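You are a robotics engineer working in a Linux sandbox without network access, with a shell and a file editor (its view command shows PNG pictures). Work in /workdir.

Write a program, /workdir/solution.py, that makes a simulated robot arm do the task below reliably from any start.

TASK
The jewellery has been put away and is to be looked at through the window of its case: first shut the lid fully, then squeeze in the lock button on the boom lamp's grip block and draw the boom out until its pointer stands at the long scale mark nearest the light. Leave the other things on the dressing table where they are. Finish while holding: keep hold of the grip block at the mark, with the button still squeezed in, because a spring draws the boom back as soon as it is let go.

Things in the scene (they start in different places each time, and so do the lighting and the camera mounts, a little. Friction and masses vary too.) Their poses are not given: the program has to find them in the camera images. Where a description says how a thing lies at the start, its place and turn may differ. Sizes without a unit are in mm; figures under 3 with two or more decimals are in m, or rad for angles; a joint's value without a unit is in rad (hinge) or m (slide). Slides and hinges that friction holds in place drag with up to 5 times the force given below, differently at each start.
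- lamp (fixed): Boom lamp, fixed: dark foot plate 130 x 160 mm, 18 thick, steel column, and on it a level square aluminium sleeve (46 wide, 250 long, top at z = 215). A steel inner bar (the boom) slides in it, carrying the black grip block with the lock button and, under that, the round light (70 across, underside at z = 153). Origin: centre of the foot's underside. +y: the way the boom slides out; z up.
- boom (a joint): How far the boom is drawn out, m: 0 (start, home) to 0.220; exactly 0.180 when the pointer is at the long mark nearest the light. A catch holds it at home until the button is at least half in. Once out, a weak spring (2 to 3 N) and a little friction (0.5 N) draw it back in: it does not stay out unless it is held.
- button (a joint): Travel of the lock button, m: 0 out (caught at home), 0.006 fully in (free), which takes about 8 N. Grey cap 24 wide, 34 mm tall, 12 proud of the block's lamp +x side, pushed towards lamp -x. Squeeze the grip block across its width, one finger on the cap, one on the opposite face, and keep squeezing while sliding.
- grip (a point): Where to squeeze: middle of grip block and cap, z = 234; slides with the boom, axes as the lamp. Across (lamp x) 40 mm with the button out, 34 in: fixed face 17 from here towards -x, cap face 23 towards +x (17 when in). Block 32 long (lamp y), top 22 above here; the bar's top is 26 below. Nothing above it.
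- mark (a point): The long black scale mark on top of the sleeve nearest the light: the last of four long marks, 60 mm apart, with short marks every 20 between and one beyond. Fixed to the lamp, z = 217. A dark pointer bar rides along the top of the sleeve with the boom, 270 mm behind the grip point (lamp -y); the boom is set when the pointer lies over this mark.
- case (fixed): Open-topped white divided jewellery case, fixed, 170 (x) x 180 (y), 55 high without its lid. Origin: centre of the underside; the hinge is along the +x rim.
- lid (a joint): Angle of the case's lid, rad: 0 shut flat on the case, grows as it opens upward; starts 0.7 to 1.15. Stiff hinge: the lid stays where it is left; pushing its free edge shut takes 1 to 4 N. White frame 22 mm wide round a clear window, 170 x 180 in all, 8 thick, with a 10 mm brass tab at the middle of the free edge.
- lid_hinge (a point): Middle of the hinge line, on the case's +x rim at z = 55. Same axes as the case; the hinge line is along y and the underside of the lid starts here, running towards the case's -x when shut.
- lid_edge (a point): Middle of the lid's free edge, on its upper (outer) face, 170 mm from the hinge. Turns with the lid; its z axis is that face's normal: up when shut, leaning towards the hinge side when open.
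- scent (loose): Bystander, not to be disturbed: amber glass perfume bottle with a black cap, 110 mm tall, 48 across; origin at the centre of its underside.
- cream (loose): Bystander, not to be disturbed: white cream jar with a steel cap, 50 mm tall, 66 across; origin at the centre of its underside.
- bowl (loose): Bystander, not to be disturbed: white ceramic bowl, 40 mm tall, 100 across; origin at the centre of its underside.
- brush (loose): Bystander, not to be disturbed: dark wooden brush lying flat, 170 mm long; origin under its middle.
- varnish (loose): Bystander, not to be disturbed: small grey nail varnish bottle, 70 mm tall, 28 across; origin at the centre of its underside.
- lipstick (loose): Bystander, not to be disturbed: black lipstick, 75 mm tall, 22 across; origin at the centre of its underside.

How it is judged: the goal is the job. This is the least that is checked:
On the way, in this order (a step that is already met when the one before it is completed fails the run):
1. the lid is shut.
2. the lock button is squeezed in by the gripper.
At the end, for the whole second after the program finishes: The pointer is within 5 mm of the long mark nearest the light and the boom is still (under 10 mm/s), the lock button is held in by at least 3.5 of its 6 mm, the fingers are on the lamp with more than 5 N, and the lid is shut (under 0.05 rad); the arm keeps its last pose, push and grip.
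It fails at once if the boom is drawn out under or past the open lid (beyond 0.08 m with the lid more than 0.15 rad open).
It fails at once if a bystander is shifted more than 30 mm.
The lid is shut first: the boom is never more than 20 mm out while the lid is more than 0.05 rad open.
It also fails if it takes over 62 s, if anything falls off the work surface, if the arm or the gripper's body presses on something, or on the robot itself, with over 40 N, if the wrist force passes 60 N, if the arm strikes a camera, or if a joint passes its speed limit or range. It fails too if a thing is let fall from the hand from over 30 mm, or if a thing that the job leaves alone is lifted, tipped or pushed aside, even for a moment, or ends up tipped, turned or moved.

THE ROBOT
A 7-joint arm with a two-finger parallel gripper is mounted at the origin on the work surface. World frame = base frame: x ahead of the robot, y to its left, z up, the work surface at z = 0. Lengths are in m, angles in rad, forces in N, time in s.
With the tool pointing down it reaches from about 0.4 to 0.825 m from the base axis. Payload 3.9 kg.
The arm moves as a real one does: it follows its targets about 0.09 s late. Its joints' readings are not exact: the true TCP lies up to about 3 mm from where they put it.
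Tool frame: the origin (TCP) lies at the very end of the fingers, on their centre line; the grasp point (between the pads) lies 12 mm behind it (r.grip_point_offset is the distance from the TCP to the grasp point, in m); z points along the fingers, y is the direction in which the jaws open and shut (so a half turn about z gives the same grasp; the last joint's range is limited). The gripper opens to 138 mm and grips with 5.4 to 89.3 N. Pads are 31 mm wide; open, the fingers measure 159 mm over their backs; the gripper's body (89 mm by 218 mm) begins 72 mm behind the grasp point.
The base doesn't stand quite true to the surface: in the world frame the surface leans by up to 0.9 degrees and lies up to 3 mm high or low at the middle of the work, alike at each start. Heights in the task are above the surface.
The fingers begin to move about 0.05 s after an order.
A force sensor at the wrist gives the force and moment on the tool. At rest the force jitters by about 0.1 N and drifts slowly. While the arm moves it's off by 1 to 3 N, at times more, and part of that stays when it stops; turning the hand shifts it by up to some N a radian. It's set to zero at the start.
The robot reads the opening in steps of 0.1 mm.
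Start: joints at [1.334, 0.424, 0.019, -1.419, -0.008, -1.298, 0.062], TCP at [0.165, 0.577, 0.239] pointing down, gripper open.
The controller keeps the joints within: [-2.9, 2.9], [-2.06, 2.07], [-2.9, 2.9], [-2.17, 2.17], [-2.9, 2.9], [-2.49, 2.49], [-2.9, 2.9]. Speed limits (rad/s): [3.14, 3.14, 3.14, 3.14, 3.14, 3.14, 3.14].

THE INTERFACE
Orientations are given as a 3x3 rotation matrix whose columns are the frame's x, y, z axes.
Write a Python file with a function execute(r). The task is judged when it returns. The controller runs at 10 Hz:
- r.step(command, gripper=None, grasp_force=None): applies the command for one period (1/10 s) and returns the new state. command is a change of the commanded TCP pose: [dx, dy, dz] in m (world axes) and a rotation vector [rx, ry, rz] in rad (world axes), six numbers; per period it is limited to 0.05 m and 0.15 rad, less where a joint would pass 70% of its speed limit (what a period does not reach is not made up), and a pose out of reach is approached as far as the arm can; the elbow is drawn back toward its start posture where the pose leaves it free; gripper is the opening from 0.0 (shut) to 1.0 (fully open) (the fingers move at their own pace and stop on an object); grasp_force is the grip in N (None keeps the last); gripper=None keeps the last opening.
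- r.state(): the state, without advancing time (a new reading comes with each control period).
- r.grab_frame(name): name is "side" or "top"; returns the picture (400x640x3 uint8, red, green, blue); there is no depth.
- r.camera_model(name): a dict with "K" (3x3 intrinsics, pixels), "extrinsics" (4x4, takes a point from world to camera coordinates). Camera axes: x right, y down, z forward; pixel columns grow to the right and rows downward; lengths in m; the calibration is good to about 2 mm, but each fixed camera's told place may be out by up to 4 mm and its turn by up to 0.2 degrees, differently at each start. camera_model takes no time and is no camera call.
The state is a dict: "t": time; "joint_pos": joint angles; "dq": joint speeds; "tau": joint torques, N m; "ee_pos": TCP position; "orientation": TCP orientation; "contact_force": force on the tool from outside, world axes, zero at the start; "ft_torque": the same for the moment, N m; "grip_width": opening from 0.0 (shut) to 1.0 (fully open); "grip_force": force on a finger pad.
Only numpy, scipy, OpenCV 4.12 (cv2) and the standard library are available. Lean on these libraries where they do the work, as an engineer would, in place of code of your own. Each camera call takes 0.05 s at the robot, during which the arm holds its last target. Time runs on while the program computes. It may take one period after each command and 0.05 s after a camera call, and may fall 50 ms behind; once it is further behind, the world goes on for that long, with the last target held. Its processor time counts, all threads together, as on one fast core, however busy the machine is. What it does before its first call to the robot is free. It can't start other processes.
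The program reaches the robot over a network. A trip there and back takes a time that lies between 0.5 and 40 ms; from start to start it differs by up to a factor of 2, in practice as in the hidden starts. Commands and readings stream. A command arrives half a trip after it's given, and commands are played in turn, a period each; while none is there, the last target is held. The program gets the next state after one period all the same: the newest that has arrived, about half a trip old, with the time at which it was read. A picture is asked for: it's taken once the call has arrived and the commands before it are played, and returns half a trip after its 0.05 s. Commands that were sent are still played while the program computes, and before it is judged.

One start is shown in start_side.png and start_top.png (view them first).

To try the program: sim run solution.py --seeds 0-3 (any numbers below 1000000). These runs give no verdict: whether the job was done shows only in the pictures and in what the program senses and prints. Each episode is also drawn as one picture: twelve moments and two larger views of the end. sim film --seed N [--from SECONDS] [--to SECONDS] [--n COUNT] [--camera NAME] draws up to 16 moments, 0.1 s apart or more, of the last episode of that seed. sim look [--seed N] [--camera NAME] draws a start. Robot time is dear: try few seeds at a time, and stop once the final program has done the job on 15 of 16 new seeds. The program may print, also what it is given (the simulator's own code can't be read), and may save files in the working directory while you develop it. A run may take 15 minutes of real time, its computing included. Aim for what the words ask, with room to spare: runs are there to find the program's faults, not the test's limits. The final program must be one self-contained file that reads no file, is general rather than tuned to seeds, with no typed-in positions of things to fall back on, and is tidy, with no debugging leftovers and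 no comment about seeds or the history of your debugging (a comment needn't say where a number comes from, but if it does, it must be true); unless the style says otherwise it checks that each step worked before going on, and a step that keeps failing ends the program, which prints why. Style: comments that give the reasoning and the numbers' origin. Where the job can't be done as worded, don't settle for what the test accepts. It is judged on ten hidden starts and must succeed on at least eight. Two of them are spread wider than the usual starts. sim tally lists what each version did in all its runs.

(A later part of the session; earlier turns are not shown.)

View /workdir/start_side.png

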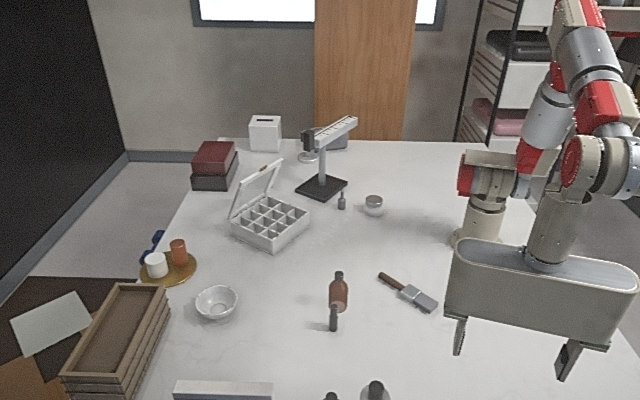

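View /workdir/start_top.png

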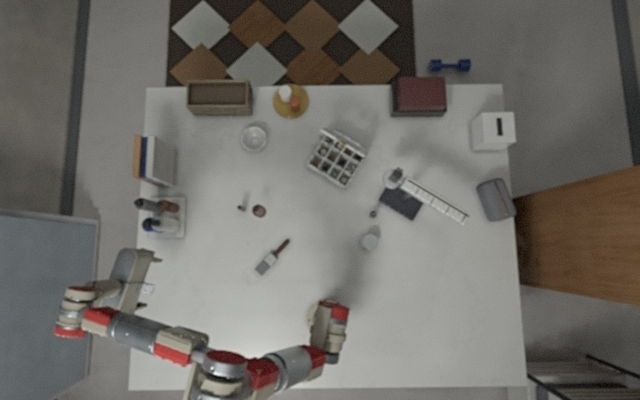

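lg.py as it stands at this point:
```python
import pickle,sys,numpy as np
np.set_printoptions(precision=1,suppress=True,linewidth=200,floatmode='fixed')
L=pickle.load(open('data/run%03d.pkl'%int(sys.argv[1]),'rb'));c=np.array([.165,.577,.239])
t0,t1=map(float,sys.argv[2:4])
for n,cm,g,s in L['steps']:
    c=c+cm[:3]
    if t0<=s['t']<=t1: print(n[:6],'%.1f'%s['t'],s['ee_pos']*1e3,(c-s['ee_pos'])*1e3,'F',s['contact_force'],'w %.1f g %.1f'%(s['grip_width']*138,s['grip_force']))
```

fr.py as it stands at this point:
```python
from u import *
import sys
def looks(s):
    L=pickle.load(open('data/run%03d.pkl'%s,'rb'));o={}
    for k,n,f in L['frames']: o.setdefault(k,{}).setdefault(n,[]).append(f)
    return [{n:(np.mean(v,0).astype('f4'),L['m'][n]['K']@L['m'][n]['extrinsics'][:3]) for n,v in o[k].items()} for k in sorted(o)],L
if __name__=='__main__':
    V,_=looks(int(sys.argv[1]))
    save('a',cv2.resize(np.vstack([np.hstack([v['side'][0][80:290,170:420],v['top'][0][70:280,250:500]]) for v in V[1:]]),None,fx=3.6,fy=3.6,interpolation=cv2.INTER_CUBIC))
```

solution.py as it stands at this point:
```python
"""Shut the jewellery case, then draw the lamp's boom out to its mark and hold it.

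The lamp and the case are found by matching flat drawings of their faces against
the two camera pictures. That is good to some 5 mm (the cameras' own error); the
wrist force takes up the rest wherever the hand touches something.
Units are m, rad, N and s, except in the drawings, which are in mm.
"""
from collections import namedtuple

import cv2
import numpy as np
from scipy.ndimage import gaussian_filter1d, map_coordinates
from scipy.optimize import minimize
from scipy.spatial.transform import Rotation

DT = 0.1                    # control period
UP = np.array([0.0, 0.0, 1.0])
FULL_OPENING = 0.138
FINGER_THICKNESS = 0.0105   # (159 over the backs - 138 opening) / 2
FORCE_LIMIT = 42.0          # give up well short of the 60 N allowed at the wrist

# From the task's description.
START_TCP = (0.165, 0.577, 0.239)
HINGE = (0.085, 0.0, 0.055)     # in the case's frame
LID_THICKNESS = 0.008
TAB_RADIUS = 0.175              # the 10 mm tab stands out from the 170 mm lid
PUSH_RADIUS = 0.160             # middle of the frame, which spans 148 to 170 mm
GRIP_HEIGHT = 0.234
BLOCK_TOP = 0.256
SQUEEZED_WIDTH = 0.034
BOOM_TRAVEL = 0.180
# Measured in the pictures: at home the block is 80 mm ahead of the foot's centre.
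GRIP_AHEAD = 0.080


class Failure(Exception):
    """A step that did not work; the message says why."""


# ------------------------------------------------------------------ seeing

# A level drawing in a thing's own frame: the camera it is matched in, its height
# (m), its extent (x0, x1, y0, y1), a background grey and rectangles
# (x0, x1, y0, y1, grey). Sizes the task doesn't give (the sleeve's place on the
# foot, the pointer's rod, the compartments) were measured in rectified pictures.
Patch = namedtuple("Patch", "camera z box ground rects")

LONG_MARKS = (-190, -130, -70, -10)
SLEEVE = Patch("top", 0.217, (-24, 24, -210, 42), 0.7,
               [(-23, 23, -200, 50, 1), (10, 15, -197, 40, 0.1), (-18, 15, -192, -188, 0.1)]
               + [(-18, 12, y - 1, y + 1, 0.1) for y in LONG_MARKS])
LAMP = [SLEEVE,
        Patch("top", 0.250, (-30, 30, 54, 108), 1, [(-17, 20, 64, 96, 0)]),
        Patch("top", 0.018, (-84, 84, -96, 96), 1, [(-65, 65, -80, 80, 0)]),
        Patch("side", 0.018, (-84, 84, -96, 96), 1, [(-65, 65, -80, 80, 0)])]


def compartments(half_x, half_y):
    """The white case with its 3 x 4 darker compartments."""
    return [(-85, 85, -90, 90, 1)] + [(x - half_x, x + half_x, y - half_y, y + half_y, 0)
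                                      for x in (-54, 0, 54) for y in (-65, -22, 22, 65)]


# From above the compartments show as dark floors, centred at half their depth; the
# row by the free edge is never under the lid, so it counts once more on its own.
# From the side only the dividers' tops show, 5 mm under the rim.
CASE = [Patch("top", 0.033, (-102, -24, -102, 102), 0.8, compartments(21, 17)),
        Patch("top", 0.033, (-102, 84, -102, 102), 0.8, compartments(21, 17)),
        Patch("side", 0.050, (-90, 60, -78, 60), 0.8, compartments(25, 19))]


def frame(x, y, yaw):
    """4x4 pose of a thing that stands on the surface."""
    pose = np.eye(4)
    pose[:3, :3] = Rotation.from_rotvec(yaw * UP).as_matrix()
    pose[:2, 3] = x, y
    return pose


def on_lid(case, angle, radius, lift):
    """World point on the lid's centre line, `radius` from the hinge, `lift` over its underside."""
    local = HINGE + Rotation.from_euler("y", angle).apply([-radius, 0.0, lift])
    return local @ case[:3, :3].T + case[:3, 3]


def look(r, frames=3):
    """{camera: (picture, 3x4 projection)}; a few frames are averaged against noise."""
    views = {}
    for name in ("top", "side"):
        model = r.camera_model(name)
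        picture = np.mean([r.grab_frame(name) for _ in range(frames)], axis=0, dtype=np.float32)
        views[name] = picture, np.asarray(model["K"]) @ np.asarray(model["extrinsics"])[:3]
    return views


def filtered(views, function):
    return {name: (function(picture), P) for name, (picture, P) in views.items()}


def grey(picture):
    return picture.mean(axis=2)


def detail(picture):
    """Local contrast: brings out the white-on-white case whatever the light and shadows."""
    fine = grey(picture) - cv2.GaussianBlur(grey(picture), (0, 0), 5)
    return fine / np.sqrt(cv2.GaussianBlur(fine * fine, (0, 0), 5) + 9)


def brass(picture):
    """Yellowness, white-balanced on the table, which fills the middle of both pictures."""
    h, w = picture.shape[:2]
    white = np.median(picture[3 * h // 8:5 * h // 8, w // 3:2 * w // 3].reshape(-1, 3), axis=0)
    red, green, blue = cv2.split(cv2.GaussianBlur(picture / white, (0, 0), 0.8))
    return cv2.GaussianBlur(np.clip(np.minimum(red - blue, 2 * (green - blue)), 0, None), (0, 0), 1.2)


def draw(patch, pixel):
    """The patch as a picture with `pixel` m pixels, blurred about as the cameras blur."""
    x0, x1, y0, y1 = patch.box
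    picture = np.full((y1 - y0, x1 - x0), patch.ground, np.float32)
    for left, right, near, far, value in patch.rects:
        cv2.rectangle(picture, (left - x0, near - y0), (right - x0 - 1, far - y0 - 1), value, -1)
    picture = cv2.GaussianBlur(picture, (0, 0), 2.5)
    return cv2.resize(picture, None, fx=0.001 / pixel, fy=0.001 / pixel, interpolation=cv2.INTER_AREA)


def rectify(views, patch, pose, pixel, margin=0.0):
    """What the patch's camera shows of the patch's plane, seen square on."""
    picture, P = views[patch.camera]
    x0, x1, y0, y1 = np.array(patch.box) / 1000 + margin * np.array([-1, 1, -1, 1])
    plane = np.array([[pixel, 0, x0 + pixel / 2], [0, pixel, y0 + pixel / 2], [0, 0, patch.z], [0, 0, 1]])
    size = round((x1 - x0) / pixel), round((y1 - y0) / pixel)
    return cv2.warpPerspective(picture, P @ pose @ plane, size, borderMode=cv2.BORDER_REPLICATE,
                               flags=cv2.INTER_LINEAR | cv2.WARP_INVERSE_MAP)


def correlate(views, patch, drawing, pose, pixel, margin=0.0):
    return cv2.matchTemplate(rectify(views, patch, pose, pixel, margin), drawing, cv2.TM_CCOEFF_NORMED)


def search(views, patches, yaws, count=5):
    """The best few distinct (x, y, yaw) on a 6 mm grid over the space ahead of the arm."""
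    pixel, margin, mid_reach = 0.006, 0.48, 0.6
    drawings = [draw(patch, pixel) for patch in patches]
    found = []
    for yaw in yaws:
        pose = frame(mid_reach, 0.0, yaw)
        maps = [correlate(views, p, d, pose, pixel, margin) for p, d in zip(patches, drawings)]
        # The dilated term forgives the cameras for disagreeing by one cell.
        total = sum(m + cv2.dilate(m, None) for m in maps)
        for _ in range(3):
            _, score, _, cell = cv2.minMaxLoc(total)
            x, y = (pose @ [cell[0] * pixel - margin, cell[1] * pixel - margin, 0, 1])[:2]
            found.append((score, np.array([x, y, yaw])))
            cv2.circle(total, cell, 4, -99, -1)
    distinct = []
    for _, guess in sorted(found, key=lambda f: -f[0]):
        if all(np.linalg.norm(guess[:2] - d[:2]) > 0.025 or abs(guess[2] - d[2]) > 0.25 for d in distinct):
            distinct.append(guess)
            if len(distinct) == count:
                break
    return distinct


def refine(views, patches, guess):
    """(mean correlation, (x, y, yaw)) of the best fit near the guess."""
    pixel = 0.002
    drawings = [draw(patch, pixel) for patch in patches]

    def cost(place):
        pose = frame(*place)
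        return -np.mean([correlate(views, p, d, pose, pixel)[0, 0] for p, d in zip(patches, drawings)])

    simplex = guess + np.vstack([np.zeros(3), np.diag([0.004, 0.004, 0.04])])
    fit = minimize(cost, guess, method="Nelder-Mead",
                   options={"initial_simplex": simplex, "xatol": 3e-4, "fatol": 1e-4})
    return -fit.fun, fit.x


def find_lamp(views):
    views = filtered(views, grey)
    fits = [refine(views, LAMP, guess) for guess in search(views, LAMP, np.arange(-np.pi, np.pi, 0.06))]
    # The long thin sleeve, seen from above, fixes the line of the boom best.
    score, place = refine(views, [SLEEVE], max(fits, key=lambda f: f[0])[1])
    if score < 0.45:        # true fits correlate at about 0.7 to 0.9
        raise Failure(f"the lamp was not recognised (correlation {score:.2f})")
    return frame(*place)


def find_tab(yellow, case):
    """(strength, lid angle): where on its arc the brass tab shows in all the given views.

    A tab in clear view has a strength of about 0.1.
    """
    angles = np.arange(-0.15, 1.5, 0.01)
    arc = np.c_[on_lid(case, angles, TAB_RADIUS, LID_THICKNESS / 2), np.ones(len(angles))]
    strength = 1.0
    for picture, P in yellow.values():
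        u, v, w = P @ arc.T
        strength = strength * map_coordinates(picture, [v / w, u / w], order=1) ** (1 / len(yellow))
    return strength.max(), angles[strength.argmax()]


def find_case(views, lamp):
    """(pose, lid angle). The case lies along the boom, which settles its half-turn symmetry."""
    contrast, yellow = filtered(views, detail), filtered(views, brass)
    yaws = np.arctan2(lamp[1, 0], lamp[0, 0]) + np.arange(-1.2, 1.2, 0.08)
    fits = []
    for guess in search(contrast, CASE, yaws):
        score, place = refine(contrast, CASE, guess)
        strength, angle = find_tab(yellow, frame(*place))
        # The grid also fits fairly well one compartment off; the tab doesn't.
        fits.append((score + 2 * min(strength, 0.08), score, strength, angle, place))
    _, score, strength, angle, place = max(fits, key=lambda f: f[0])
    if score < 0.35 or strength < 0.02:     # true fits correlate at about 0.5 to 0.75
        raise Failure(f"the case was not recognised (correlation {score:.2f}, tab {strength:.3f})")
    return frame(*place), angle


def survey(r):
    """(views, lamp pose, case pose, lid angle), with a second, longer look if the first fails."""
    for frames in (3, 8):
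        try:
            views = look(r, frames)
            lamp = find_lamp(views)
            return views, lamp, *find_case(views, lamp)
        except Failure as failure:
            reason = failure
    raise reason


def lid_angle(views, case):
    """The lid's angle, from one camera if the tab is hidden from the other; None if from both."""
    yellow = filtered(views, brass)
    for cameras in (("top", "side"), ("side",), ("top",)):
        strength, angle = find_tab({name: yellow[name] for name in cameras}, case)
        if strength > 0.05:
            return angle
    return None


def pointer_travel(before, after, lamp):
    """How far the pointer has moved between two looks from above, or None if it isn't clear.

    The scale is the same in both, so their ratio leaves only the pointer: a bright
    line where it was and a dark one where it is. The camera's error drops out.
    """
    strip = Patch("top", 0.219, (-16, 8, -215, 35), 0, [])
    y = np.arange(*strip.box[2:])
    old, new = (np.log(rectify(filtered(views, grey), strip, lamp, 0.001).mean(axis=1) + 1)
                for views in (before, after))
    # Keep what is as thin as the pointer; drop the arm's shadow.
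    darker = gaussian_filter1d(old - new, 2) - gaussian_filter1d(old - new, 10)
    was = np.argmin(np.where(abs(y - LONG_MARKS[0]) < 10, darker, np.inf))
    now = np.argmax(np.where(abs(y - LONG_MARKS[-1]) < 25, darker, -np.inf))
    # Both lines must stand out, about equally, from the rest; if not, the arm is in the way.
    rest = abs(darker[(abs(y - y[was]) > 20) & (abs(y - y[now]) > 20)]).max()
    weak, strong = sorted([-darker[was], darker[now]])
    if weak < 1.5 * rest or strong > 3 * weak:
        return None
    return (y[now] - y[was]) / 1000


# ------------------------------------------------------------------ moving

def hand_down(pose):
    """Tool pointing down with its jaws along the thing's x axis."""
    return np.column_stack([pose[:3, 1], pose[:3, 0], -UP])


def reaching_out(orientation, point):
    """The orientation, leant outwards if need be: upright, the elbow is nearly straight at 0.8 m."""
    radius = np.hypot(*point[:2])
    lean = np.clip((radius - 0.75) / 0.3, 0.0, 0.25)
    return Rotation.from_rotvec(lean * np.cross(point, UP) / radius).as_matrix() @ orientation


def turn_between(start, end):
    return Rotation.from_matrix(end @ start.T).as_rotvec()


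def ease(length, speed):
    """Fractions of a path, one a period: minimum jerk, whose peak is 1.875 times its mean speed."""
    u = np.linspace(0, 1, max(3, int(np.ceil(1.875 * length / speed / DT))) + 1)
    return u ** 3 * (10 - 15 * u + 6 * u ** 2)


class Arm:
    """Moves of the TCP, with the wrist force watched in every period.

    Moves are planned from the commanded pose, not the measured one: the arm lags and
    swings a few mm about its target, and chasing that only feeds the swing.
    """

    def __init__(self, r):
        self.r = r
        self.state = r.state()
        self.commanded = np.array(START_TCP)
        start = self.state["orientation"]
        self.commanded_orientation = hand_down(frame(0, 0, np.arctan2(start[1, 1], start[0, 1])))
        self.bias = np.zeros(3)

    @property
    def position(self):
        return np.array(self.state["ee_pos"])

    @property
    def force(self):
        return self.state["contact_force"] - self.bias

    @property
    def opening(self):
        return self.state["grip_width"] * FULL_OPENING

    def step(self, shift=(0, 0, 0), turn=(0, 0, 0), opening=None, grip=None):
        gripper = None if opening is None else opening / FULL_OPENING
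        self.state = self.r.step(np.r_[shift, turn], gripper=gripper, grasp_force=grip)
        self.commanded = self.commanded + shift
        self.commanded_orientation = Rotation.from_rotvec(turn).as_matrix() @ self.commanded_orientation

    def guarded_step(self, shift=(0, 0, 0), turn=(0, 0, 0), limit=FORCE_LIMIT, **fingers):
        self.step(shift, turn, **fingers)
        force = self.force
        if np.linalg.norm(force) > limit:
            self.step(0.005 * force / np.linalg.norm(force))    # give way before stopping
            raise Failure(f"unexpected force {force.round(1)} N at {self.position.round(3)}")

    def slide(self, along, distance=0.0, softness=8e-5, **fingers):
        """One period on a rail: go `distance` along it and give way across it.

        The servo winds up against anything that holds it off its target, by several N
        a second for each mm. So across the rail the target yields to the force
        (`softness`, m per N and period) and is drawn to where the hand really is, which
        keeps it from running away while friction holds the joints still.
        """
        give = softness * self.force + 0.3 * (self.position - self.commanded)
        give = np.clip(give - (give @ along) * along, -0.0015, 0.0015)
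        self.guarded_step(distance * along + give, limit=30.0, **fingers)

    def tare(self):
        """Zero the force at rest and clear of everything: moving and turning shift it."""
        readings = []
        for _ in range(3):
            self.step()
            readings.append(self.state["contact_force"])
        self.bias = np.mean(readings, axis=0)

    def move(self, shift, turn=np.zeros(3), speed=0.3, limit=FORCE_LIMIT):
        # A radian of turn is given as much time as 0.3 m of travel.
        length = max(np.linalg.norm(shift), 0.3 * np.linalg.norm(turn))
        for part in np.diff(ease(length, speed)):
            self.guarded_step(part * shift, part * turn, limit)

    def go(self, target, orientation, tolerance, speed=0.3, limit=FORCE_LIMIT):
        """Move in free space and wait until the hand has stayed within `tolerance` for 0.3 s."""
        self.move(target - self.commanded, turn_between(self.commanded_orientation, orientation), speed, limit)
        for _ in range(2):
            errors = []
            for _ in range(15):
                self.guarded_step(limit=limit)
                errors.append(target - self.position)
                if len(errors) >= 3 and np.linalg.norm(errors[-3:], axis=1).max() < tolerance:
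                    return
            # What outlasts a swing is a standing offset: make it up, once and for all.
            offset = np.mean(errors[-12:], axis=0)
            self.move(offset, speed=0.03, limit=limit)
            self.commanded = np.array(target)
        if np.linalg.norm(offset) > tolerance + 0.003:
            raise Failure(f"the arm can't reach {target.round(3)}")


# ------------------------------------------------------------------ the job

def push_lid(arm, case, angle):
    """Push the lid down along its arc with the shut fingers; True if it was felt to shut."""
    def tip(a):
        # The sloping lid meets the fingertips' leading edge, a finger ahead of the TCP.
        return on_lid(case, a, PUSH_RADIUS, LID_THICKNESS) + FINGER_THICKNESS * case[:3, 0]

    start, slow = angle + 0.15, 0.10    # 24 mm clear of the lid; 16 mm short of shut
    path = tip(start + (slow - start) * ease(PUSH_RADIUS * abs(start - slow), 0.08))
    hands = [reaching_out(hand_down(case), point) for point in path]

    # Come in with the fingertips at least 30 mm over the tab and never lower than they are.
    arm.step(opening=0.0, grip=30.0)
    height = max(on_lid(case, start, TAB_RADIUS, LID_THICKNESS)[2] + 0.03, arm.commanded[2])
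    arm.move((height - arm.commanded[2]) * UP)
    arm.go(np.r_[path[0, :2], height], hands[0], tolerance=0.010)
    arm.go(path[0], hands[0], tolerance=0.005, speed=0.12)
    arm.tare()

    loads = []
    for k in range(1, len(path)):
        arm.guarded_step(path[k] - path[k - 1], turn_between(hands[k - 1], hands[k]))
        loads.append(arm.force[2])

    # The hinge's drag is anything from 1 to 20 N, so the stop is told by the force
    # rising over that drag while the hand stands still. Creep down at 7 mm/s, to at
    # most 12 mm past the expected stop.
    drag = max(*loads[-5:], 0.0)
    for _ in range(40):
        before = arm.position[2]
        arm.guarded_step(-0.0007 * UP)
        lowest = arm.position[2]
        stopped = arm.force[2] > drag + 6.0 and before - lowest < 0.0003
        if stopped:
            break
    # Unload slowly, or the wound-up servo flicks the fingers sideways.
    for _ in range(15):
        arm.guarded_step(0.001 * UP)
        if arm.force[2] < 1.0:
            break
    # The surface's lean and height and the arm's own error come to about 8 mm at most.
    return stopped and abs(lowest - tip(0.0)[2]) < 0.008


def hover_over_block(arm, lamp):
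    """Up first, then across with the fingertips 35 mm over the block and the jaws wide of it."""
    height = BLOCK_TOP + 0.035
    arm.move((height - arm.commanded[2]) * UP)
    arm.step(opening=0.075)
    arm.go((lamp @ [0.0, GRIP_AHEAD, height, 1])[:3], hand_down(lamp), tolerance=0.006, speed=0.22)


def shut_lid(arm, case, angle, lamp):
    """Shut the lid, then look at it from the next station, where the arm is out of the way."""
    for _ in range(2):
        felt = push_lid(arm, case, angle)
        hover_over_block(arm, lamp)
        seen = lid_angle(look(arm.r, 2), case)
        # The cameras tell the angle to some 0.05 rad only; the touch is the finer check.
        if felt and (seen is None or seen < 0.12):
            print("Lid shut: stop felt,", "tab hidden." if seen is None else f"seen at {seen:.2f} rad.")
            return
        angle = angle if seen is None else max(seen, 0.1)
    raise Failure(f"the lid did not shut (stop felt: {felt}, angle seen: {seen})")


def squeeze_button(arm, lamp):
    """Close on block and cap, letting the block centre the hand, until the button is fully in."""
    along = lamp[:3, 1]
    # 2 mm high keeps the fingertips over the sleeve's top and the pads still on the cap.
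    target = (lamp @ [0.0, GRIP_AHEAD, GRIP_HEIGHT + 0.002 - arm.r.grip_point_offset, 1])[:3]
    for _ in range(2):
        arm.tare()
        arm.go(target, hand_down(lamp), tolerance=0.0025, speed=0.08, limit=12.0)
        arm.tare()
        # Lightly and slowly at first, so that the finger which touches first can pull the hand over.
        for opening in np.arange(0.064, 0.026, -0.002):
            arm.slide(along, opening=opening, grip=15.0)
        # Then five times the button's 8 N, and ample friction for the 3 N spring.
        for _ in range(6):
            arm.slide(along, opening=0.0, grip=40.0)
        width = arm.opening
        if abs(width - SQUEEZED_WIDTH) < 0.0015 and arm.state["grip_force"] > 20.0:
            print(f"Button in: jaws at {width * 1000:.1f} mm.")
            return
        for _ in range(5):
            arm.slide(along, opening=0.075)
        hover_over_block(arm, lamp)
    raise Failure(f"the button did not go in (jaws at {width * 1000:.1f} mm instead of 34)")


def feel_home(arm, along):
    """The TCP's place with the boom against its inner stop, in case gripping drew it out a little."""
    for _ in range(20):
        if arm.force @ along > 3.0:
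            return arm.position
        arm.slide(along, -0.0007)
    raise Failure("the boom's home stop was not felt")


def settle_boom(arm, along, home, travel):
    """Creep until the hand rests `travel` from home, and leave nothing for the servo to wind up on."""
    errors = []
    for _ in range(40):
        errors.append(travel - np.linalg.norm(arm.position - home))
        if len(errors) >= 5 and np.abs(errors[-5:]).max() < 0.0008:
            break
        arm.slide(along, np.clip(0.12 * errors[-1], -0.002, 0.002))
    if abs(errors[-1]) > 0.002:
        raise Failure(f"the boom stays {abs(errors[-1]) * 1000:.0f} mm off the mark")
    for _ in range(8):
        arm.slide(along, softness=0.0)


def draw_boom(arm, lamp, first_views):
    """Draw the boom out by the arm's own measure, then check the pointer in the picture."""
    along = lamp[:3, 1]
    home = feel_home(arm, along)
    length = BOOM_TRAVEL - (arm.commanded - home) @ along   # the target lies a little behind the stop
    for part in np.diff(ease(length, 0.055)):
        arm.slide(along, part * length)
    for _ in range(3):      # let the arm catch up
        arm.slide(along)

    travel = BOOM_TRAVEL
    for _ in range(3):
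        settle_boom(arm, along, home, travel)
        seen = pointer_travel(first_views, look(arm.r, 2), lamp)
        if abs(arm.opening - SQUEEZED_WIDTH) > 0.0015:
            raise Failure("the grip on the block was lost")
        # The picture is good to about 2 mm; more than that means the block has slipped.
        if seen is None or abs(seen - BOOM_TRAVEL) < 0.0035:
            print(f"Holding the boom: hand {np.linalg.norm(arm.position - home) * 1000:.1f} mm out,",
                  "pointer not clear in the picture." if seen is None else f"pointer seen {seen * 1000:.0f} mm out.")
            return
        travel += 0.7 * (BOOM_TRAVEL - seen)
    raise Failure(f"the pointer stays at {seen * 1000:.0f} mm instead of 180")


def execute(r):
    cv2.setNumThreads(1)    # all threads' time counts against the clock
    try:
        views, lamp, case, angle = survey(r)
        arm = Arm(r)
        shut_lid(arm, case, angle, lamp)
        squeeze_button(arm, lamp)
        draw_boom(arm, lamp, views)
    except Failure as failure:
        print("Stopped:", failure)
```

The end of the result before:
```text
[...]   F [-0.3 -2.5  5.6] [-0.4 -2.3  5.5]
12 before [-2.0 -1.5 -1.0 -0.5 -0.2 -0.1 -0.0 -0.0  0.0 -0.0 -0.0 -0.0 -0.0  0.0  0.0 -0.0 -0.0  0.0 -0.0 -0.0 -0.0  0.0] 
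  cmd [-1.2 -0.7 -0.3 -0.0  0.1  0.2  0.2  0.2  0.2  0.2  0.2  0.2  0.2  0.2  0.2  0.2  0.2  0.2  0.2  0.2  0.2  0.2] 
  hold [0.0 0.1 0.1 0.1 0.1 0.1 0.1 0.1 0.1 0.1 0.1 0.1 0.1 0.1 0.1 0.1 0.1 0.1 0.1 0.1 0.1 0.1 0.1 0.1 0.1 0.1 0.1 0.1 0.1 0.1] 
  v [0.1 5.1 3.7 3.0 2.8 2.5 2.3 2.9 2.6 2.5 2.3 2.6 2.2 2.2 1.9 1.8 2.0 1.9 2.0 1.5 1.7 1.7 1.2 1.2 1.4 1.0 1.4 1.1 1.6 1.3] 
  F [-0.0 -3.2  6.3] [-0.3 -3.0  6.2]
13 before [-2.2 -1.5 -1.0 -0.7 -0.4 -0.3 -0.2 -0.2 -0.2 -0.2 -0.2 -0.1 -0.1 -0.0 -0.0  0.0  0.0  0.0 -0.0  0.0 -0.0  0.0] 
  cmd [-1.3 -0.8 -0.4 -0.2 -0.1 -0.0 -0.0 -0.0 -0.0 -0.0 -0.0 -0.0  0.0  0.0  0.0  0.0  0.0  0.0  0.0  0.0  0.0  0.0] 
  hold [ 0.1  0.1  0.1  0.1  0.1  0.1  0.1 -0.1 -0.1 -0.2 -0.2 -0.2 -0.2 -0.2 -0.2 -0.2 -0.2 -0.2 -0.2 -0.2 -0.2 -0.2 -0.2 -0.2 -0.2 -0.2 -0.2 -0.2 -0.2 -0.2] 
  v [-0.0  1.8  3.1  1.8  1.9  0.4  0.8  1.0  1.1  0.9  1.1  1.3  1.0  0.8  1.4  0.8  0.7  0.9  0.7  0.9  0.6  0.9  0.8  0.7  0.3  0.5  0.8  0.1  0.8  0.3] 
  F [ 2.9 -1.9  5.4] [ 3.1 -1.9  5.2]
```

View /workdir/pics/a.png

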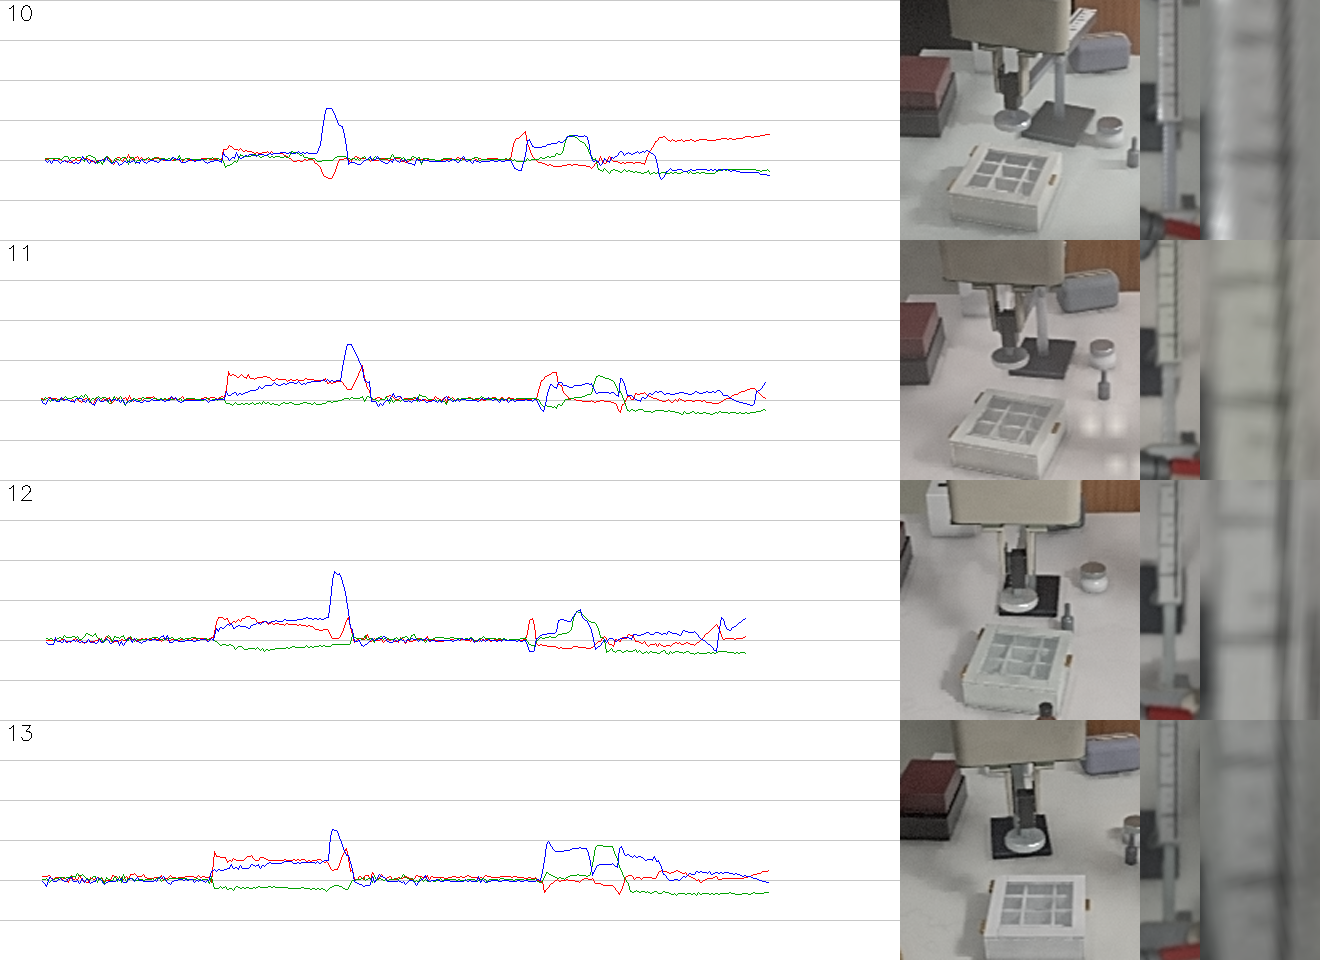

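```bash
cd /workdir; python3 lg.py 10 20 37 | awk 'NR%2==0'; python3 - <<'E'
from fr import *
np.set_printoptions(precision=2,suppress=True,linewidth=250,floatmode='fixed')
V,L=looks(10)
for s in [x[3] for x in L['steps'][-110::5]]: print('%.2f'%s['t'],s['joint_pos'],s['tau'],s['ft_torque'])
E
```

```text
squeez 20.2 [ 563.2 -259.1  290.1] [-1.0  0.5  0.9] F [ 0.1  0.2 -0.3] w 75.0 g 0.0
squeez 20.4 [ 563.6 -259.2  289.9] [-1.3  0.6  0.0] F [ 0.3  0.3 -0.4] w 75.0 g 0.0
squeez 20.6 [ 563.1 -259.0  287.0] [-0.8  0.4 -2.9] F [ 0.1 -0.0  0.2] w 75.0 g 0.0
squeez 20.8 [ 562.6 -258.8  279.5] [-0.3  0.2 -6.8] F [ 0.7 -0.1 -0.6] w 75.0 g 0.0
squeez 21.0 [ 562.3 -258.7  268.8] [  0.0   0.1 -11.0] F [ 0.4 -0.2  0.3] w 75.0 g 0.0
squeez 21.2 [ 562.2 -258.6  253.2] [  0.0   0.0 -10.4] F [ 0.1  0.1 -0.3] w 75.0 g 0.0
squeez 21.4 [ 562.3 -258.6  237.6] [-0.1  0.0 -6.2] F [ 0.0 -0.1 -0.3] w 75.0 g 0.0
squeez 21.6 [ 562.3 -258.7  227.9] [-0.1  0.2 -2.4] F [ 0.6  0.4 -0.2] w 75.0 g 0.0
squeez 21.8 [ 562.4 -258.7  224.4] [-0.1  0.2  0.1] F [ 0.2 -0.2 -0.5] w 75.0 g 0.0
squeez 22.0 [ 562.4 -258.7  224.0] [-0.2  0.2  0.5] F [ 0.2 -0.0 -0.3] w 75.0 g 0.0
squeez 22.2 [ 562.4 -258.7  223.7] [-0.1  0.2  0.8] F [ 0.3  0.0 -0.3] w 75.0 g 0.0
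squeez 22.4 [ 562.4 -258.7  223.5] [-0.1  0.2  1.0] F [ 0.3  0.0 -0.1] w 75.0 g 0.0
squeez 22.6 [ 562.4 -258.7  223.2] [-0.1  0.1  0.8] F [ 0.4 -0.0 -0.4] w 64.8 g 0.0
squeez 22.8 [ 562.5 -258.8  222.8] [-0.1  0.1  0.7] F [ 0.2 -0.0 -0.3] w 59.6 g 0.0
squeez 23.0 [ 562.5 -258.8  222.5] [-0.1  0.1  0.6] F [ 0.3  0.3 -0.2] w 55.6 g 0.0
squeez 23.2 [ 562.6 -258.8  222.1] [-0.1  0.1  0.6] F [ 0.1  0.3 -0.1] w 51.6 g 0.0
squeez 23.4 [ 564.1 -259.2  222.0] [-1.2  0.4  0.3] F [ 4.3 -1.3 -2.1] w 47.6 g 0.9
squeez 23.6 [ 564.7 -259.4  222.0] [-0.5  0.2 -0.1] F [ 5.1 -2.1 -2.5] w 43.6 g 2.8
squeez 23.8 [ 565.2 -259.5  222.0] [ 0.0  0.0 -0.3] F [ 6.2 -2.3 -0.6] w 39.6 g 3.2
squeez 24.0 [ 565.4 -259.5  221.9] [ 0.8 -0.2  0.0] F [ 4.1 -1.0  4.8] w 35.8 g 4.0
squeez 24.2 [ 564.6 -259.3  221.8] [ 1.3 -0.4  0.7] F [ 0.9 -0.1  3.3] w 34.2 g 15.0
squeez 24.4 [ 564.6 -259.3  221.8] [ 0.7 -0.2  0.8] F [0.0 0.1 3.1] w 34.2 g 15.0
squeez 24.6 [ 564.6 -259.4  221.8] [ 0.3 -0.0  0.9] F [-0.5  0.8  3.2] w 33.9 g 40.0
squeez 24.8 [ 564.6 -259.3  221.8] [-0.0  0.0  0.9] F [-0.8  0.9  3.4] w 33.9 g 40.0
squeez 25.0 [ 564.6 -259.3  221.8] [-0.2  0.1  1.0] F [-0.9  1.1  3.9] w 33.9 g 40.0
feel_h 25.2 [ 564.6 -259.3  221.8] [-0.7 -1.2  1.0] F [-1.2  1.4  4.2] w 33.9 g 40.0
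feel_h 25.4 [ 564.6 -259.3  221.8] [-1.2 -2.5  1.1] F [-1.1  1.8  4.5] w 33.9 g 40.0
feel_h 25.6 [ 564.6 -259.3  221.8] [-1.7 -3.8  1.2] F [-0.9  2.2  4.4] w 33.9 g 40.0
draw_b 25.8 [ 564.6 -259.4  221.8] [-1.8 -4.5  1.3] F [0.7 6.0 5.8] w 33.9 g 40.0
draw_b 26.0 [ 564.6 -259.4  221.8] [-1.7 -4.3  1.5] F [0.5 6.2 6.0] w 33.9 g 40.0
draw_b 26.2 [ 564.6 -259.4  221.8] [-1.6 -3.7  1.6] F [0.5 5.6 6.1] w 33.9 g 40.0
draw_b 26.4 [ 564.6 -259.3  221.8] [-1.2 -2.6  1.6] F [0.1 4.9 5.9] w 33.9 g 40.0
draw_b 26.6 [ 564.6 -259.3  221.8] [-0.6 -0.6  1.6] F [-0.0  4.3  6.0] w 33.9 g 40.0
draw_b 26.8 [ 564.6 -259.3  221.8] [0.2 2.3 1.6] F [-1.1  2.0  3.3] w 33.9 g 40.1
draw_b 27.0 [ 564.6 -259.4  221.9] [1.3 6.2 1.0] F [-1.6  0.7 -0.4] w 33.9 g 40.0
draw_b 27.2 [ 564.9 -258.5  221.9] [ 2.6 10.1  0.5] F [-1.3 -2.1 -0.3] w 33.9 g 40.0
draw_b 27.4 [ 567.3 -250.8  221.9] [2.3 8.2 0.1] F [-1.3 -2.5 -1.0] w 33.9 g 40.0
draw_b 27.6 [ 569.8 -242.5  221.9] [1.8 6.6 0.0] F [-1.3 -2.4 -0.2] w 33.9 g 40.0
draw_b 27.8 [ 572.1 -234.8  221.9] [ 2.0  6.6 -0.0] F [-0.6 -2.4  0.5] w 33.9 g 40.0
draw_b 28.0 [ 575.0 -225.5  221.9] [1.7 5.7 0.1] F [-1.1 -2.5  1.0] w 33.9 g 40.0
draw_b 28.2 [ 577.8 -216.4  221.9] [1.7 5.7 0.2] F [-1.7 -2.7  2.0] w 33.9 g 40.0
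draw_b 28.4 [ 580.6 -207.0  221.9] [1.7 6.0 0.4] F [-1.6 -2.1  1.0] w 33.9 g 40.0
draw_b 28.6 [ 583.6 -197.2  222.0] [1.7 6.2 0.4] F [-1.5 -2.4  1.9] w 33.9 g 40.0
draw_b 28.8 [ 586.7 -187.1  222.0] [1.8 6.3 0.4] F [-1.6 -2.7  1.6] w 33.9 g 40.0
draw_b 29.0 [ 589.9 -176.8  222.0] [1.8 6.4 0.5] F [-1.6 -2.9  2.0] w 33.9 g 40.0
draw_b 29.2 [ 593.0 -166.6  222.1] [1.8 6.5 0.5] F [-1.9 -3.0  2.0] w 33.9 g 40.0
draw_b 29.4 [ 596.1 -156.4  222.1] [1.7 6.4 0.5] F [-0.6 -3.0  2.4] w 33.9 g 40.0
draw_b 29.6 [ 599.2 -146.3  222.1] [1.8 5.8 0.5] F [ 1.2 -4.1  1.8] w 33.9 g 40.0
draw_b 29.8 [ 602.1 -136.8  222.2] [2.1 5.3 0.5] F [ 3.5 -4.6  1.0] w 33.9 g 40.0
draw_b 30.0 [ 604.9 -127.7  222.2] [2.3 4.5 0.1] F [ 4.4 -4.9 -4.1] w 33.9 g 40.0
draw_b 30.2 [ 607.4 -119.6  222.3] [ 2.4  3.9 -0.6] F [ 4.6 -4.7 -4.0] w 33.9 g 40.0
draw_b 30.4 [ 609.6 -112.4  222.3] [ 2.4  3.4 -0.7] F [ 3.6 -4.8 -2.7] w 33.9 g 40.0
draw_b 30.6 [ 611.5 -106.0  222.3] [ 2.2  2.9 -0.6] F [ 3.9 -4.7 -2.6] w 33.9 g 40.0
draw_b 30.8 [ 613.2 -100.6  222.3] [ 2.1  2.4 -0.6] F [ 3.7 -4.7 -2.4] w 33.9 g 40.0
draw_b 31.0 [614.5 -96.2 222.3] [ 1.9  1.8 -0.6] F [ 4.0 -4.4 -2.4] w 33.9 g 40.0
draw_b 31.2 [615.6 -92.6 222.3] [ 1.7  1.1 -0.7] F [ 3.8 -4.3 -2.8] w 33.9 g 40.0
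draw_b 31.4 [616.4 -89.9 222.3] [ 1.4  0.4 -0.7] F [ 4.1 -4.3 -2.4] w 33.9 g 40.0
draw_b 31.6 [617.0 -88.0 222.4] [ 1.2 -0.3 -0.7] F [ 3.3 -4.6 -2.5] w 33.9 g 40.0
draw_b 31.8 [617.4 -86.8 222.3] [ 1.0 -1.0 -0.6] F [ 3.9 -4.6 -2.3] w 33.9 g 40.0
draw_b 32.0 [617.6 -86.0 222.3] [ 0.8 -1.6 -0.6] F [ 4.0 -4.6 -2.5] w 33.9 g 40.0
draw_b 32.2 [617.8 -85.6 222.3] [ 0.7 -2.0 -0.6] F [ 3.7 -4.7 -2.5] w 33.9 g 40.0
draw_b 32.4 [617.9 -85.2 222.3] [ 0.6 -2.4 -0.6] F [ 3.6 -4.7 -2.5] w 33.9 g 40.0
settle 32.6 [617.9 -85.0 222.4] [ 0.3 -3.1 -0.6] F [ 4.0 -4.2 -2.6] w 33.9 g 40.0
settle 32.8 [617.9 -85.0 222.4] [ 0.2 -3.6 -0.6] F [ 4.4 -3.8 -2.5] w 33.9 g 40.0
settle 33.0 [617.8 -85.4 222.3] [ 0.2 -3.8 -0.6] F [ 4.4 -4.0 -2.4] w 33.9 g 40.0
settle 33.2 [617.7 -85.7 222.4] [ 0.2 -3.9 -0.6] F [ 4.3 -3.9 -2.8] w 33.9 g 40.0
settle 33.4 [617.6 -86.0 222.3] [ 0.2 -4.0 -0.6] F [ 4.2 -3.7 -2.7] w 33.9 g 40.0
settle 33.6 [617.6 -86.3 222.4] [ 0.2 -3.9 -0.7] F [ 4.4 -3.8 -2.9] w 33.9 g 40.0
settle 33.8 [617.5 -86.5 222.4] [ 0.2 -3.9 -0.7] F [ 4.6 -4.0 -3.1] w 33.9 g 40.0
settle 34.0 [617.4 -86.7 222.3] [ 0.3 -3.9 -0.7] F [ 4.8 -3.9 -3.1] w 33.9 g 40.0
settle 34.2 [617.4 -86.9 222.4] [ 0.3 -3.8 -0.8] F [ 4.8 -4.0 -3.2] w 33.9 g 40.0
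settle 34.4 [617.3 -87.1 222.4] [-0.3 -3.4 -0.4] F [ 4.8 -4.1 -3.2] w 33.9 g 40.0
settle 34.6 [617.3 -87.3 222.4] [-0.6 -3.1 -0.2] F [ 5.0 -4.5 -3.6] w 33.9 g 40.0
settle 34.8 [617.2 -87.3 222.4] [-0.8 -3.1 -0.1] F [ 5.3 -4.4 -3.6] w 33.9 g 40.0
settle 35.0 [617.2 -87.3 222.4] [-0.9 -3.0 -0.0] F [ 5.4 -4.6 -3.8] w 33.9 g 40.0
24.08 [-0.39  0.47  0.02 -1.38 -0.01 -1.28 -1.64] [ -2.12 -17.93   2.18  16.28  -1.54  -1.65  -0.02] [ 0.00 -0.51 -0.20]
24.58 [-0.39  0.48  0.02 -1.38 -0.01 -1.29 -1.64] [ -2.05 -19.87   2.25  17.03  -1.83  -0.73  -0.37] [ 0.00 -0.44 -0.30]
25.08 [-0.39  0.48  0.02 -1.38 -0.01 -1.29 -1.64] [ -2.26 -28.09   2.21  13.25  -1.96   0.75  -0.61] [ 0.11 -0.33 -0.42]
25.58 [-0.39  0.48  0.02 -1.38 -0.01 -1.29 -1.65] [ -2.27 -35.44   2.20  11.35  -2.39   0.67  -1.05] [ 0.32 -0.31 -0.75]
26.08 [-0.40  0.48  0.03 -1.38 -0.01 -1.29 -1.65] [ -4.99 -37.33   0.57  11.76  -2.84   0.43  -1.09] [ 0.95 -0.55 -0.86]
26.58 [-0.40  0.48  0.03 -1.38 -0.01 -1.29 -1.65] [  1.35 -40.30   1.31  10.11  -3.15   0.51  -0.50] [ 0.62 -0.44 -0.83]
27.08 [-0.39  0.47  0.03 -1.39 -0.01 -1.28 -1.64] [  3.87 -44.17   2.57   6.18  -1.94   0.61  -0.00] [ 0.13 -0.24 -0.21]
27.58 [-0.36  0.47  0.03 -1.39 -0.02 -1.28 -1.61] [  4.04 -44.14   3.33   6.13   0.54   0.19  -0.03] [-0.31 -0.18 -0.21]
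28.08 [-0.33  0.47  0.03 -1.40 -0.02 -1.28 -1.57] [  4.50 -42.58   4.03   5.63   0.56   0.50  -0.13] [-0.57 -0.11 -0.33]
28.58 [-0.30  0.46  0.04 -1.40 -0.02 -1.28 -1.53] [  4.75 -42.23   4.30   5.58   0.44   0.57  -0.22] [-0.55 -0.07 -0.44]
29.08 [-0.26  0.46  0.04 -1.40 -0.02 -1.28 -1.49] [  4.85 -42.05   4.45   5.88   0.72   0.56  -0.25] [-0.56 -0.04 -0.50]
29.58 [-0.22  0.46  0.05 -1.40 -0.02 -1.28 -1.44] [  5.06 -35.40   4.50  11.82   1.00  -0.81  -0.28] [-0.76 -0.47 -0.54]
30.08 [-0.18  0.46  0.05 -1.40 -0.02 -1.27 -1.40] [  5.33 -22.29   4.32  18.69   0.57  -2.73  -0.26] [-1.05 -0.88 -0.51]
30.58 [-0.15  0.47  0.05 -1.39 -0.02 -1.28 -1.37] [  5.36 -21.17   4.56  18.30   0.20  -2.17  -0.24] [-1.05 -0.69 -0.50]
31.08 [-0.13  0.47  0.05 -1.39 -0.02 -1.28 -1.35] [  5.47 -21.37   4.16  18.31   0.20  -2.20  -0.24] [-1.08 -0.72 -0.50]
31.58 [-0.12  0.47  0.05 -1.39 -0.02 -1.28 -1.35] [  5.60 -21.36   2.26  18.28   0.51  -2.18  -0.31] [-1.08 -0.72 -0.58]
32.08 [-0.12  0.47  0.05 -1.38 -0.02 -1.28 -1.34] [  5.74 -21.37  -0.48  18.30   0.99  -2.16  -0.38] [-1.06 -0.69 -0.66]
32.58 [-0.12  0.47  0.05 -1.38 -0.02 -1.28 -1.34] [  5.52 -21.41  -2.04  18.16   1.15  -2.10  -0.57] [-0.97 -0.77 -0.71]
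33.08 [-0.12  0.47  0.05 -1.38 -0.02 -1.28 -1.34] [  4.54 -21.24  -2.33  18.16   1.08  -2.05  -0.89] [-0.96 -0.85 -0.64]
33.58 [-0.12  0.47  0.05 -1.38 -0.02 -1.28 -1.35] [  4.28 -21.17  -2.34  17.93   1.06  -1.97  -0.91] [-0.96 -0.87 -0.66]
34.08 [-0.12  0.47  0.04 -1.38 -0.02 -1.28 -1.35] [  4.46 -20.44  -2.39  18.12   1.08  -1.90  -0.90] [-0.96 -0.90 -0.64]
34.58 [-0.12  0.47  0.04 -1.38 -0.02 -1.28 -1.35] [  5.21 -25.61  -2.34  15.87   1.14  -1.92  -0.87] [-1.00 -0.94 -0.61]
```

```bash
cd /workdir; python3 - <<'E'
s=open('solution.py').read()
def rep(a,b):
    global s
    assert a in s,a
    s=s.replace(a,b)
rep('''        self.guarded_step(distance * along + give, limit=30.0, **fingers)
''','''        if self.state["grip_force"] < 0.2:      # nothing touched yet: stay put, don't sink
            give = 0.0
        self.guarded_step(distance * along + give, limit=30.0, **fingers)
''')
rep('''    for _ in range(8):
        arm.slide(along, softness=0.0)
''','''    speeds = []
    for _ in range(25):
        before = arm.position
        arm.slide(along, softness=0.0)
        speeds.append(abs((arm.position - before) @ along) / DT)
        if len(speeds) >= 10 and max(speeds[-7:]) < 0.002:     # a fifth of what counts as still
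            return
    raise Failure("the boom does not come to rest")
''')
rep("0.006, 0.48, 0.6","0.006, 0.57, 0.6")
rep('''LAMP = [SLEEVE,
''','''# The sleeve counts twice: the foot and the block can be partly hidden or merge.
LAMP = [SLEEVE, SLEEVE,
''')
rep("gaussian_filter1d(old - new, 10)","gaussian_filter1d(old - new, 7)")
open('solution.py','w').write(s)
E
cat > off2.py <<'E'
from fr import *
import solution as S,time
cv2.setNumThreads(1);np.set_printoptions(precision=2,suppress=True)
for s in range(16):
    v=load(s);t=time.process_time();L=S.find_lamp(v);C,a=S.find_case(v,L);t=time.process_time()-t
    g=S.filtered(v,S.grey);lf=np.array([S.refine(g,S.LAMP,q)[0] for q in S.search(g,S.LAMP,np.arange(-np.pi,np.pi,.06))])
    c,y=S.filtered(v,S.detail),S.filtered(v,S.brass);cf=[]
    for q in S.search(c,S.CASE,np.arctan2(L[1,0],L[0,0])+np.arange(-1.2,1.2,.08)):
        sc,p=S.refine(c,S.CASE,q);cf.append(sc+2*min(.08,S.find_tab(y,S.frame(*p))[0]))
    print(s,L[:2,3],C[:2,3],'%.2f %.1fs'%(a,t),lf,np.array(cf))
for s in range(14):
    V,_=looks(s);L=S.find_lamp(V[0]);print(s,S.pointer_travel(V[0],V[-1],L),S.pointer_travel(V[0],V[1],L),end=' | ')
E
python3 off2.py
```

```text
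0 [ 0.6  -0.23] [0.6  0.09] 0.81 1.6s [0.71 0.45 0.44 0.43 0.41] [0.78 0.54 0.51 0.6  0.44]
1 [ 0.56 -0.3 ] [0.69 0.  ] 0.95 1.6s [0.72 0.43 0.43 0.43 0.43] [0.81 0.59 0.47 0.46 0.54]
2 [ 0.66 -0.16] [0.51 0.1 ] 0.96 1.5s [0.68 0.45 0.44 0.43 0.43] [0.66 0.6  0.58 0.49 0.41]
3 [ 0.51 -0.29] [0.58 0.01] 1.03 1.6s [0.78 0.78 0.47 0.45 0.43] [0.9  0.71 0.64 0.51 0.59]
4 [ 0.59 -0.26] [0.58 0.05] 1.09 1.6s [0.72 0.46 0.44 0.47 0.47] [0.78 0.58 0.51 0.48 0.63]
5 [ 0.57 -0.3 ] [ 0.56 -0.  ] 0.72 1.6s [0.65 0.47 0.44 0.43 0.65] [0.88 0.64 0.6  0.49 0.61]
6 [ 0.59 -0.37] [ 0.57 -0.06] 1.00 1.5s [0.69 0.46 0.42 0.43 0.4 ] [0.89 0.68 0.57 0.51 0.56]
7 [ 0.54 -0.31] [0.53 0.01] 1.06 1.6s [0.7  0.45 0.45 0.42 0.44] [0.9  0.64 0.61 0.48 0.6 ]
8 [ 0.58 -0.18] [0.59 0.12] 0.75 1.6s [0.71 0.49 0.49 0.43 0.42] [0.89 0.63 0.49 0.56 0.6 ]
9 [ 0.63 -0.29] [0.54 0.02] 0.69 1.5s [0.69 0.44 0.43 0.44 0.42] [0.69 0.49 0.42 0.55 0.6 ]
10 [ 0.54 -0.33] [ 0.63 -0.05] 0.90 1.6s [0.71 0.44 0.41 0.4  0.42] [0.8  0.63 0.51 0.46 0.61]
11 [ 0.55 -0.37] [ 0.6  -0.05] 1.15 1.5s [0.74 0.45 0.45 0.41 0.43] [0.82 0.54 0.66 0.45 0.42]
12 [ 0.5  -0.28] [0.51 0.02] 1.11 1.6s [0.75 0.45 0.43 0.42 0.41] [0.88 0.6  0.59 0.48 0.6 ]
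13 [ 0.65 -0.28] [0.58 0.03] 1.11 1.4s [0.71 0.43 0.42 0.42 0.39] [0.79 0.51 0.49 0.51 0.41]
14 [ 0.55 -0.39] [ 0.5  -0.08] 0.92 1.5s [0.58 0.46 0.44 0.44 0.41] [0.85 0.62 0.58 0.53 0.49]
15 [ 0.63 -0.29] [0.62 0.01] 0.90 1.5s [0.69 0.44 0.43 0.42 0.4 ] [0.84 0.6  0.56 0.56 0.43]
0 0.18 None | 1 None None | 2 0.18 None | 3 0.18 None | 4 0.18 None | 5 0.181 None | 6 0.18 None | 7 0.18 None | 8 0.18 None | 9 0.18 None | 10 0.179 None | 11 0.181 None | 12 0.178 None | 13 0.181 None |
```

```bash
cd /workdir; python3 - <<'E'
s=open('solution.py').read()
a="    return cv2.GaussianBlur(np.clip(np.minimum(red - blue, 2 * (green - blue)), 0, None), (0, 0), 1.2)\n"
assert a in s
s=s.replace(a,'''    yellow = np.clip(np.minimum(red - blue, 2 * (green - blue)), 0, None)
    # The tab is a few pixels thick; anything that holds an 11 pixel square is something else.
    yellow = cv2.morphologyEx(yellow, cv2.MORPH_TOPHAT, np.ones((11, 11), np.uint8))
    return cv2.GaussianBlur(yellow, (0, 0), 1.2)
''')
open('solution.py','w').write(s)
E
cat > off3.py <<'E'
from fr import *
import solution as S,time
cv2.setNumThreads(1);np.set_printoptions(precision=2,suppress=True,linewidth=250)
for s in range(16):
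    v=load(s);L=S.find_lamp(v)
    c,y=S.filtered(v,S.detail),S.filtered(v,S.brass);cf=[]
    for q in S.search(c,S.CASE,np.arctan2(L[1,0],L[0,0])+np.arange(-1.2,1.2,.08)):
        sc,p=S.refine(c,S.CASE,q);st,a=S.find_tab(y,S.frame(*p));cf.append([sc+2*min(.08,st),sc,st,a,*p])
    cf=np.array(sorted(cf,reverse=True));print(s,cf[0],cf[1],cf[2])
for s in [0,1,2,3,5,6,7,8,9,10,11,12,13]:
    V,_=looks(s);L=S.find_lamp(V[0]);C,a=S.find_case(V[0],L);y=S.filtered(V[1],S.brass);print(s,np.array([S.find_tab(y,C),S.find_tab({'side':y['side']},C),S.find_tab({'top':y['top']},C)]).ravel())
E
python3 off3.py
```

```text
0 [ 0.78  0.62  0.15  0.81  0.6   0.09 -0.12] [ 0.54  0.53  0.    1.31  0.6   0.13 -0.12] [ 0.5   0.48  0.01  1.49  0.71  0.07 -0.12]
1 [ 0.81  0.65  0.1   0.94  0.69  0.   -0.32] [ 0.59  0.55  0.02  0.42  0.71  0.04 -0.33] [ 0.47  0.45  0.01  0.32  0.75 -0.02 -0.35]
2 [0.66 0.5  0.12 0.96 0.51 0.1  0.45] [0.47 0.44 0.02 0.46 0.88 0.38 0.01] [0.45 0.42 0.01 0.46 0.87 0.48 0.01]
3 [ 0.9   0.74  0.1   1.03  0.58  0.01 -0.36] [ 0.64  0.61  0.02  0.46  0.59  0.05 -0.36] [ 0.61  0.56  0.02  0.75  0.63 -0.01 -0.37]
4 [ 0.78  0.62  0.12  1.09  0.58  0.05 -0.05] [ 0.57  0.56  0.    1.33  0.59  0.09 -0.06] [0.52 0.47 0.03 0.45 0.87 0.46 0.01]
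5 [ 0.88  0.72  0.13  0.72  0.56 -0.   -0.12] [ 0.63  0.62  0.01  0.34  0.56  0.04 -0.12] [ 0.6   0.58  0.01  0.34  0.55 -0.05 -0.11]
6 [ 0.89  0.73  0.11  1.    0.57 -0.06  0.08] [ 0.68  0.67  0.    1.08  0.56 -0.01  0.07] [ 0.57  0.57  0.    1.35  0.62 -0.05  0.08]
7 [0.9  0.74 0.16 1.06 0.53 0.01 0.13] [0.64 0.62 0.01 1.35 0.53 0.06 0.13] [0.61 0.6  0.01 0.73 0.59 0.02 0.13]
8 [ 0.89  0.73  0.13  0.75  0.59  0.12 -0.04] [ 0.63  0.58  0.02  0.45  0.59  0.16 -0.04] [ 0.56  0.54  0.01  1.37  0.59  0.08 -0.04]
9 [0.69 0.53 0.09 0.69 0.54 0.02 0.43] [ 0.57  0.45  0.06  0.44  0.56 -0.02  0.46] [0.47 0.41 0.03 0.84 0.52 0.07 0.44]
10 [ 0.8   0.64  0.15  0.9   0.63 -0.05 -0.18] [ 0.62  0.58  0.02  0.86  0.63 -0.01 -0.19] [ 0.51  0.45  0.03  0.45  0.88  0.46 -0.02]
11 [ 0.81  0.66  0.08  1.15  0.6  -0.05 -0.28] [ 0.65  0.52  0.06  1.44  0.55 -0.03 -0.29] [ 0.53  0.52  0.01  0.89  0.66 -0.07 -0.28]
12 [ 0.88  0.72  0.12  1.11  0.51  0.02 -0.17] [ 0.6   0.6   0.    1.44  0.51 -0.03 -0.17] [ 0.59  0.58  0.    1.49  0.52  0.06 -0.17]
13 [0.79 0.63 0.12 1.11 0.58 0.03 0.03] [0.51 0.51 0.   0.74 0.57 0.08 0.04] [ 0.51  0.5   0.    0.36  0.58 -0.01  0.03]
14 [ 0.85  0.69  0.11  0.92  0.5  -0.08  0.25] [ 0.61  0.58  0.02  0.84  0.49 -0.04  0.24] [ 0.57  0.55  0.01  0.76  0.52 -0.13  0.26]
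15 [0.84 0.68 0.09 0.9  0.62 0.01 0.01] [ 0.6   0.6   0.    1.35  0.62 -0.04  0.02] [0.56 0.56 0.   1.06 0.68 0.01 0.02]
0 [ 0.13 -0.01  0.16 -0.01  0.12  0.04]
1 [0.11 0.03 0.11 0.03 0.11 0.06]
2 [ 0.13  0.    0.15  0.    0.11 -0.15]
3 [0.1  0.01 0.12 0.01 0.09 0.03]
5 [0.13 0.02 0.16 0.02 0.1  0.02]
6 [ 0.09 -0.01  0.09 -0.01  0.1   0.04]
7 [ 0.12 -0.01  0.09  0.    0.17 -0.05]
8 [0.1  0.02 0.11 0.02 0.09 0.  ]
9 [ 0.09 -0.03  0.1  -0.03  0.09  0.05]
10 [0.12 0.01 0.1  0.   0.15 0.1 ]
11 [ 0.09  0.04  0.08  0.04  0.11 -0.15]
12 [ 0.1   0.02  0.13  0.02  0.08 -0.15]
13 [0.09 0.02 0.11 0.01 0.08 0.04]
```

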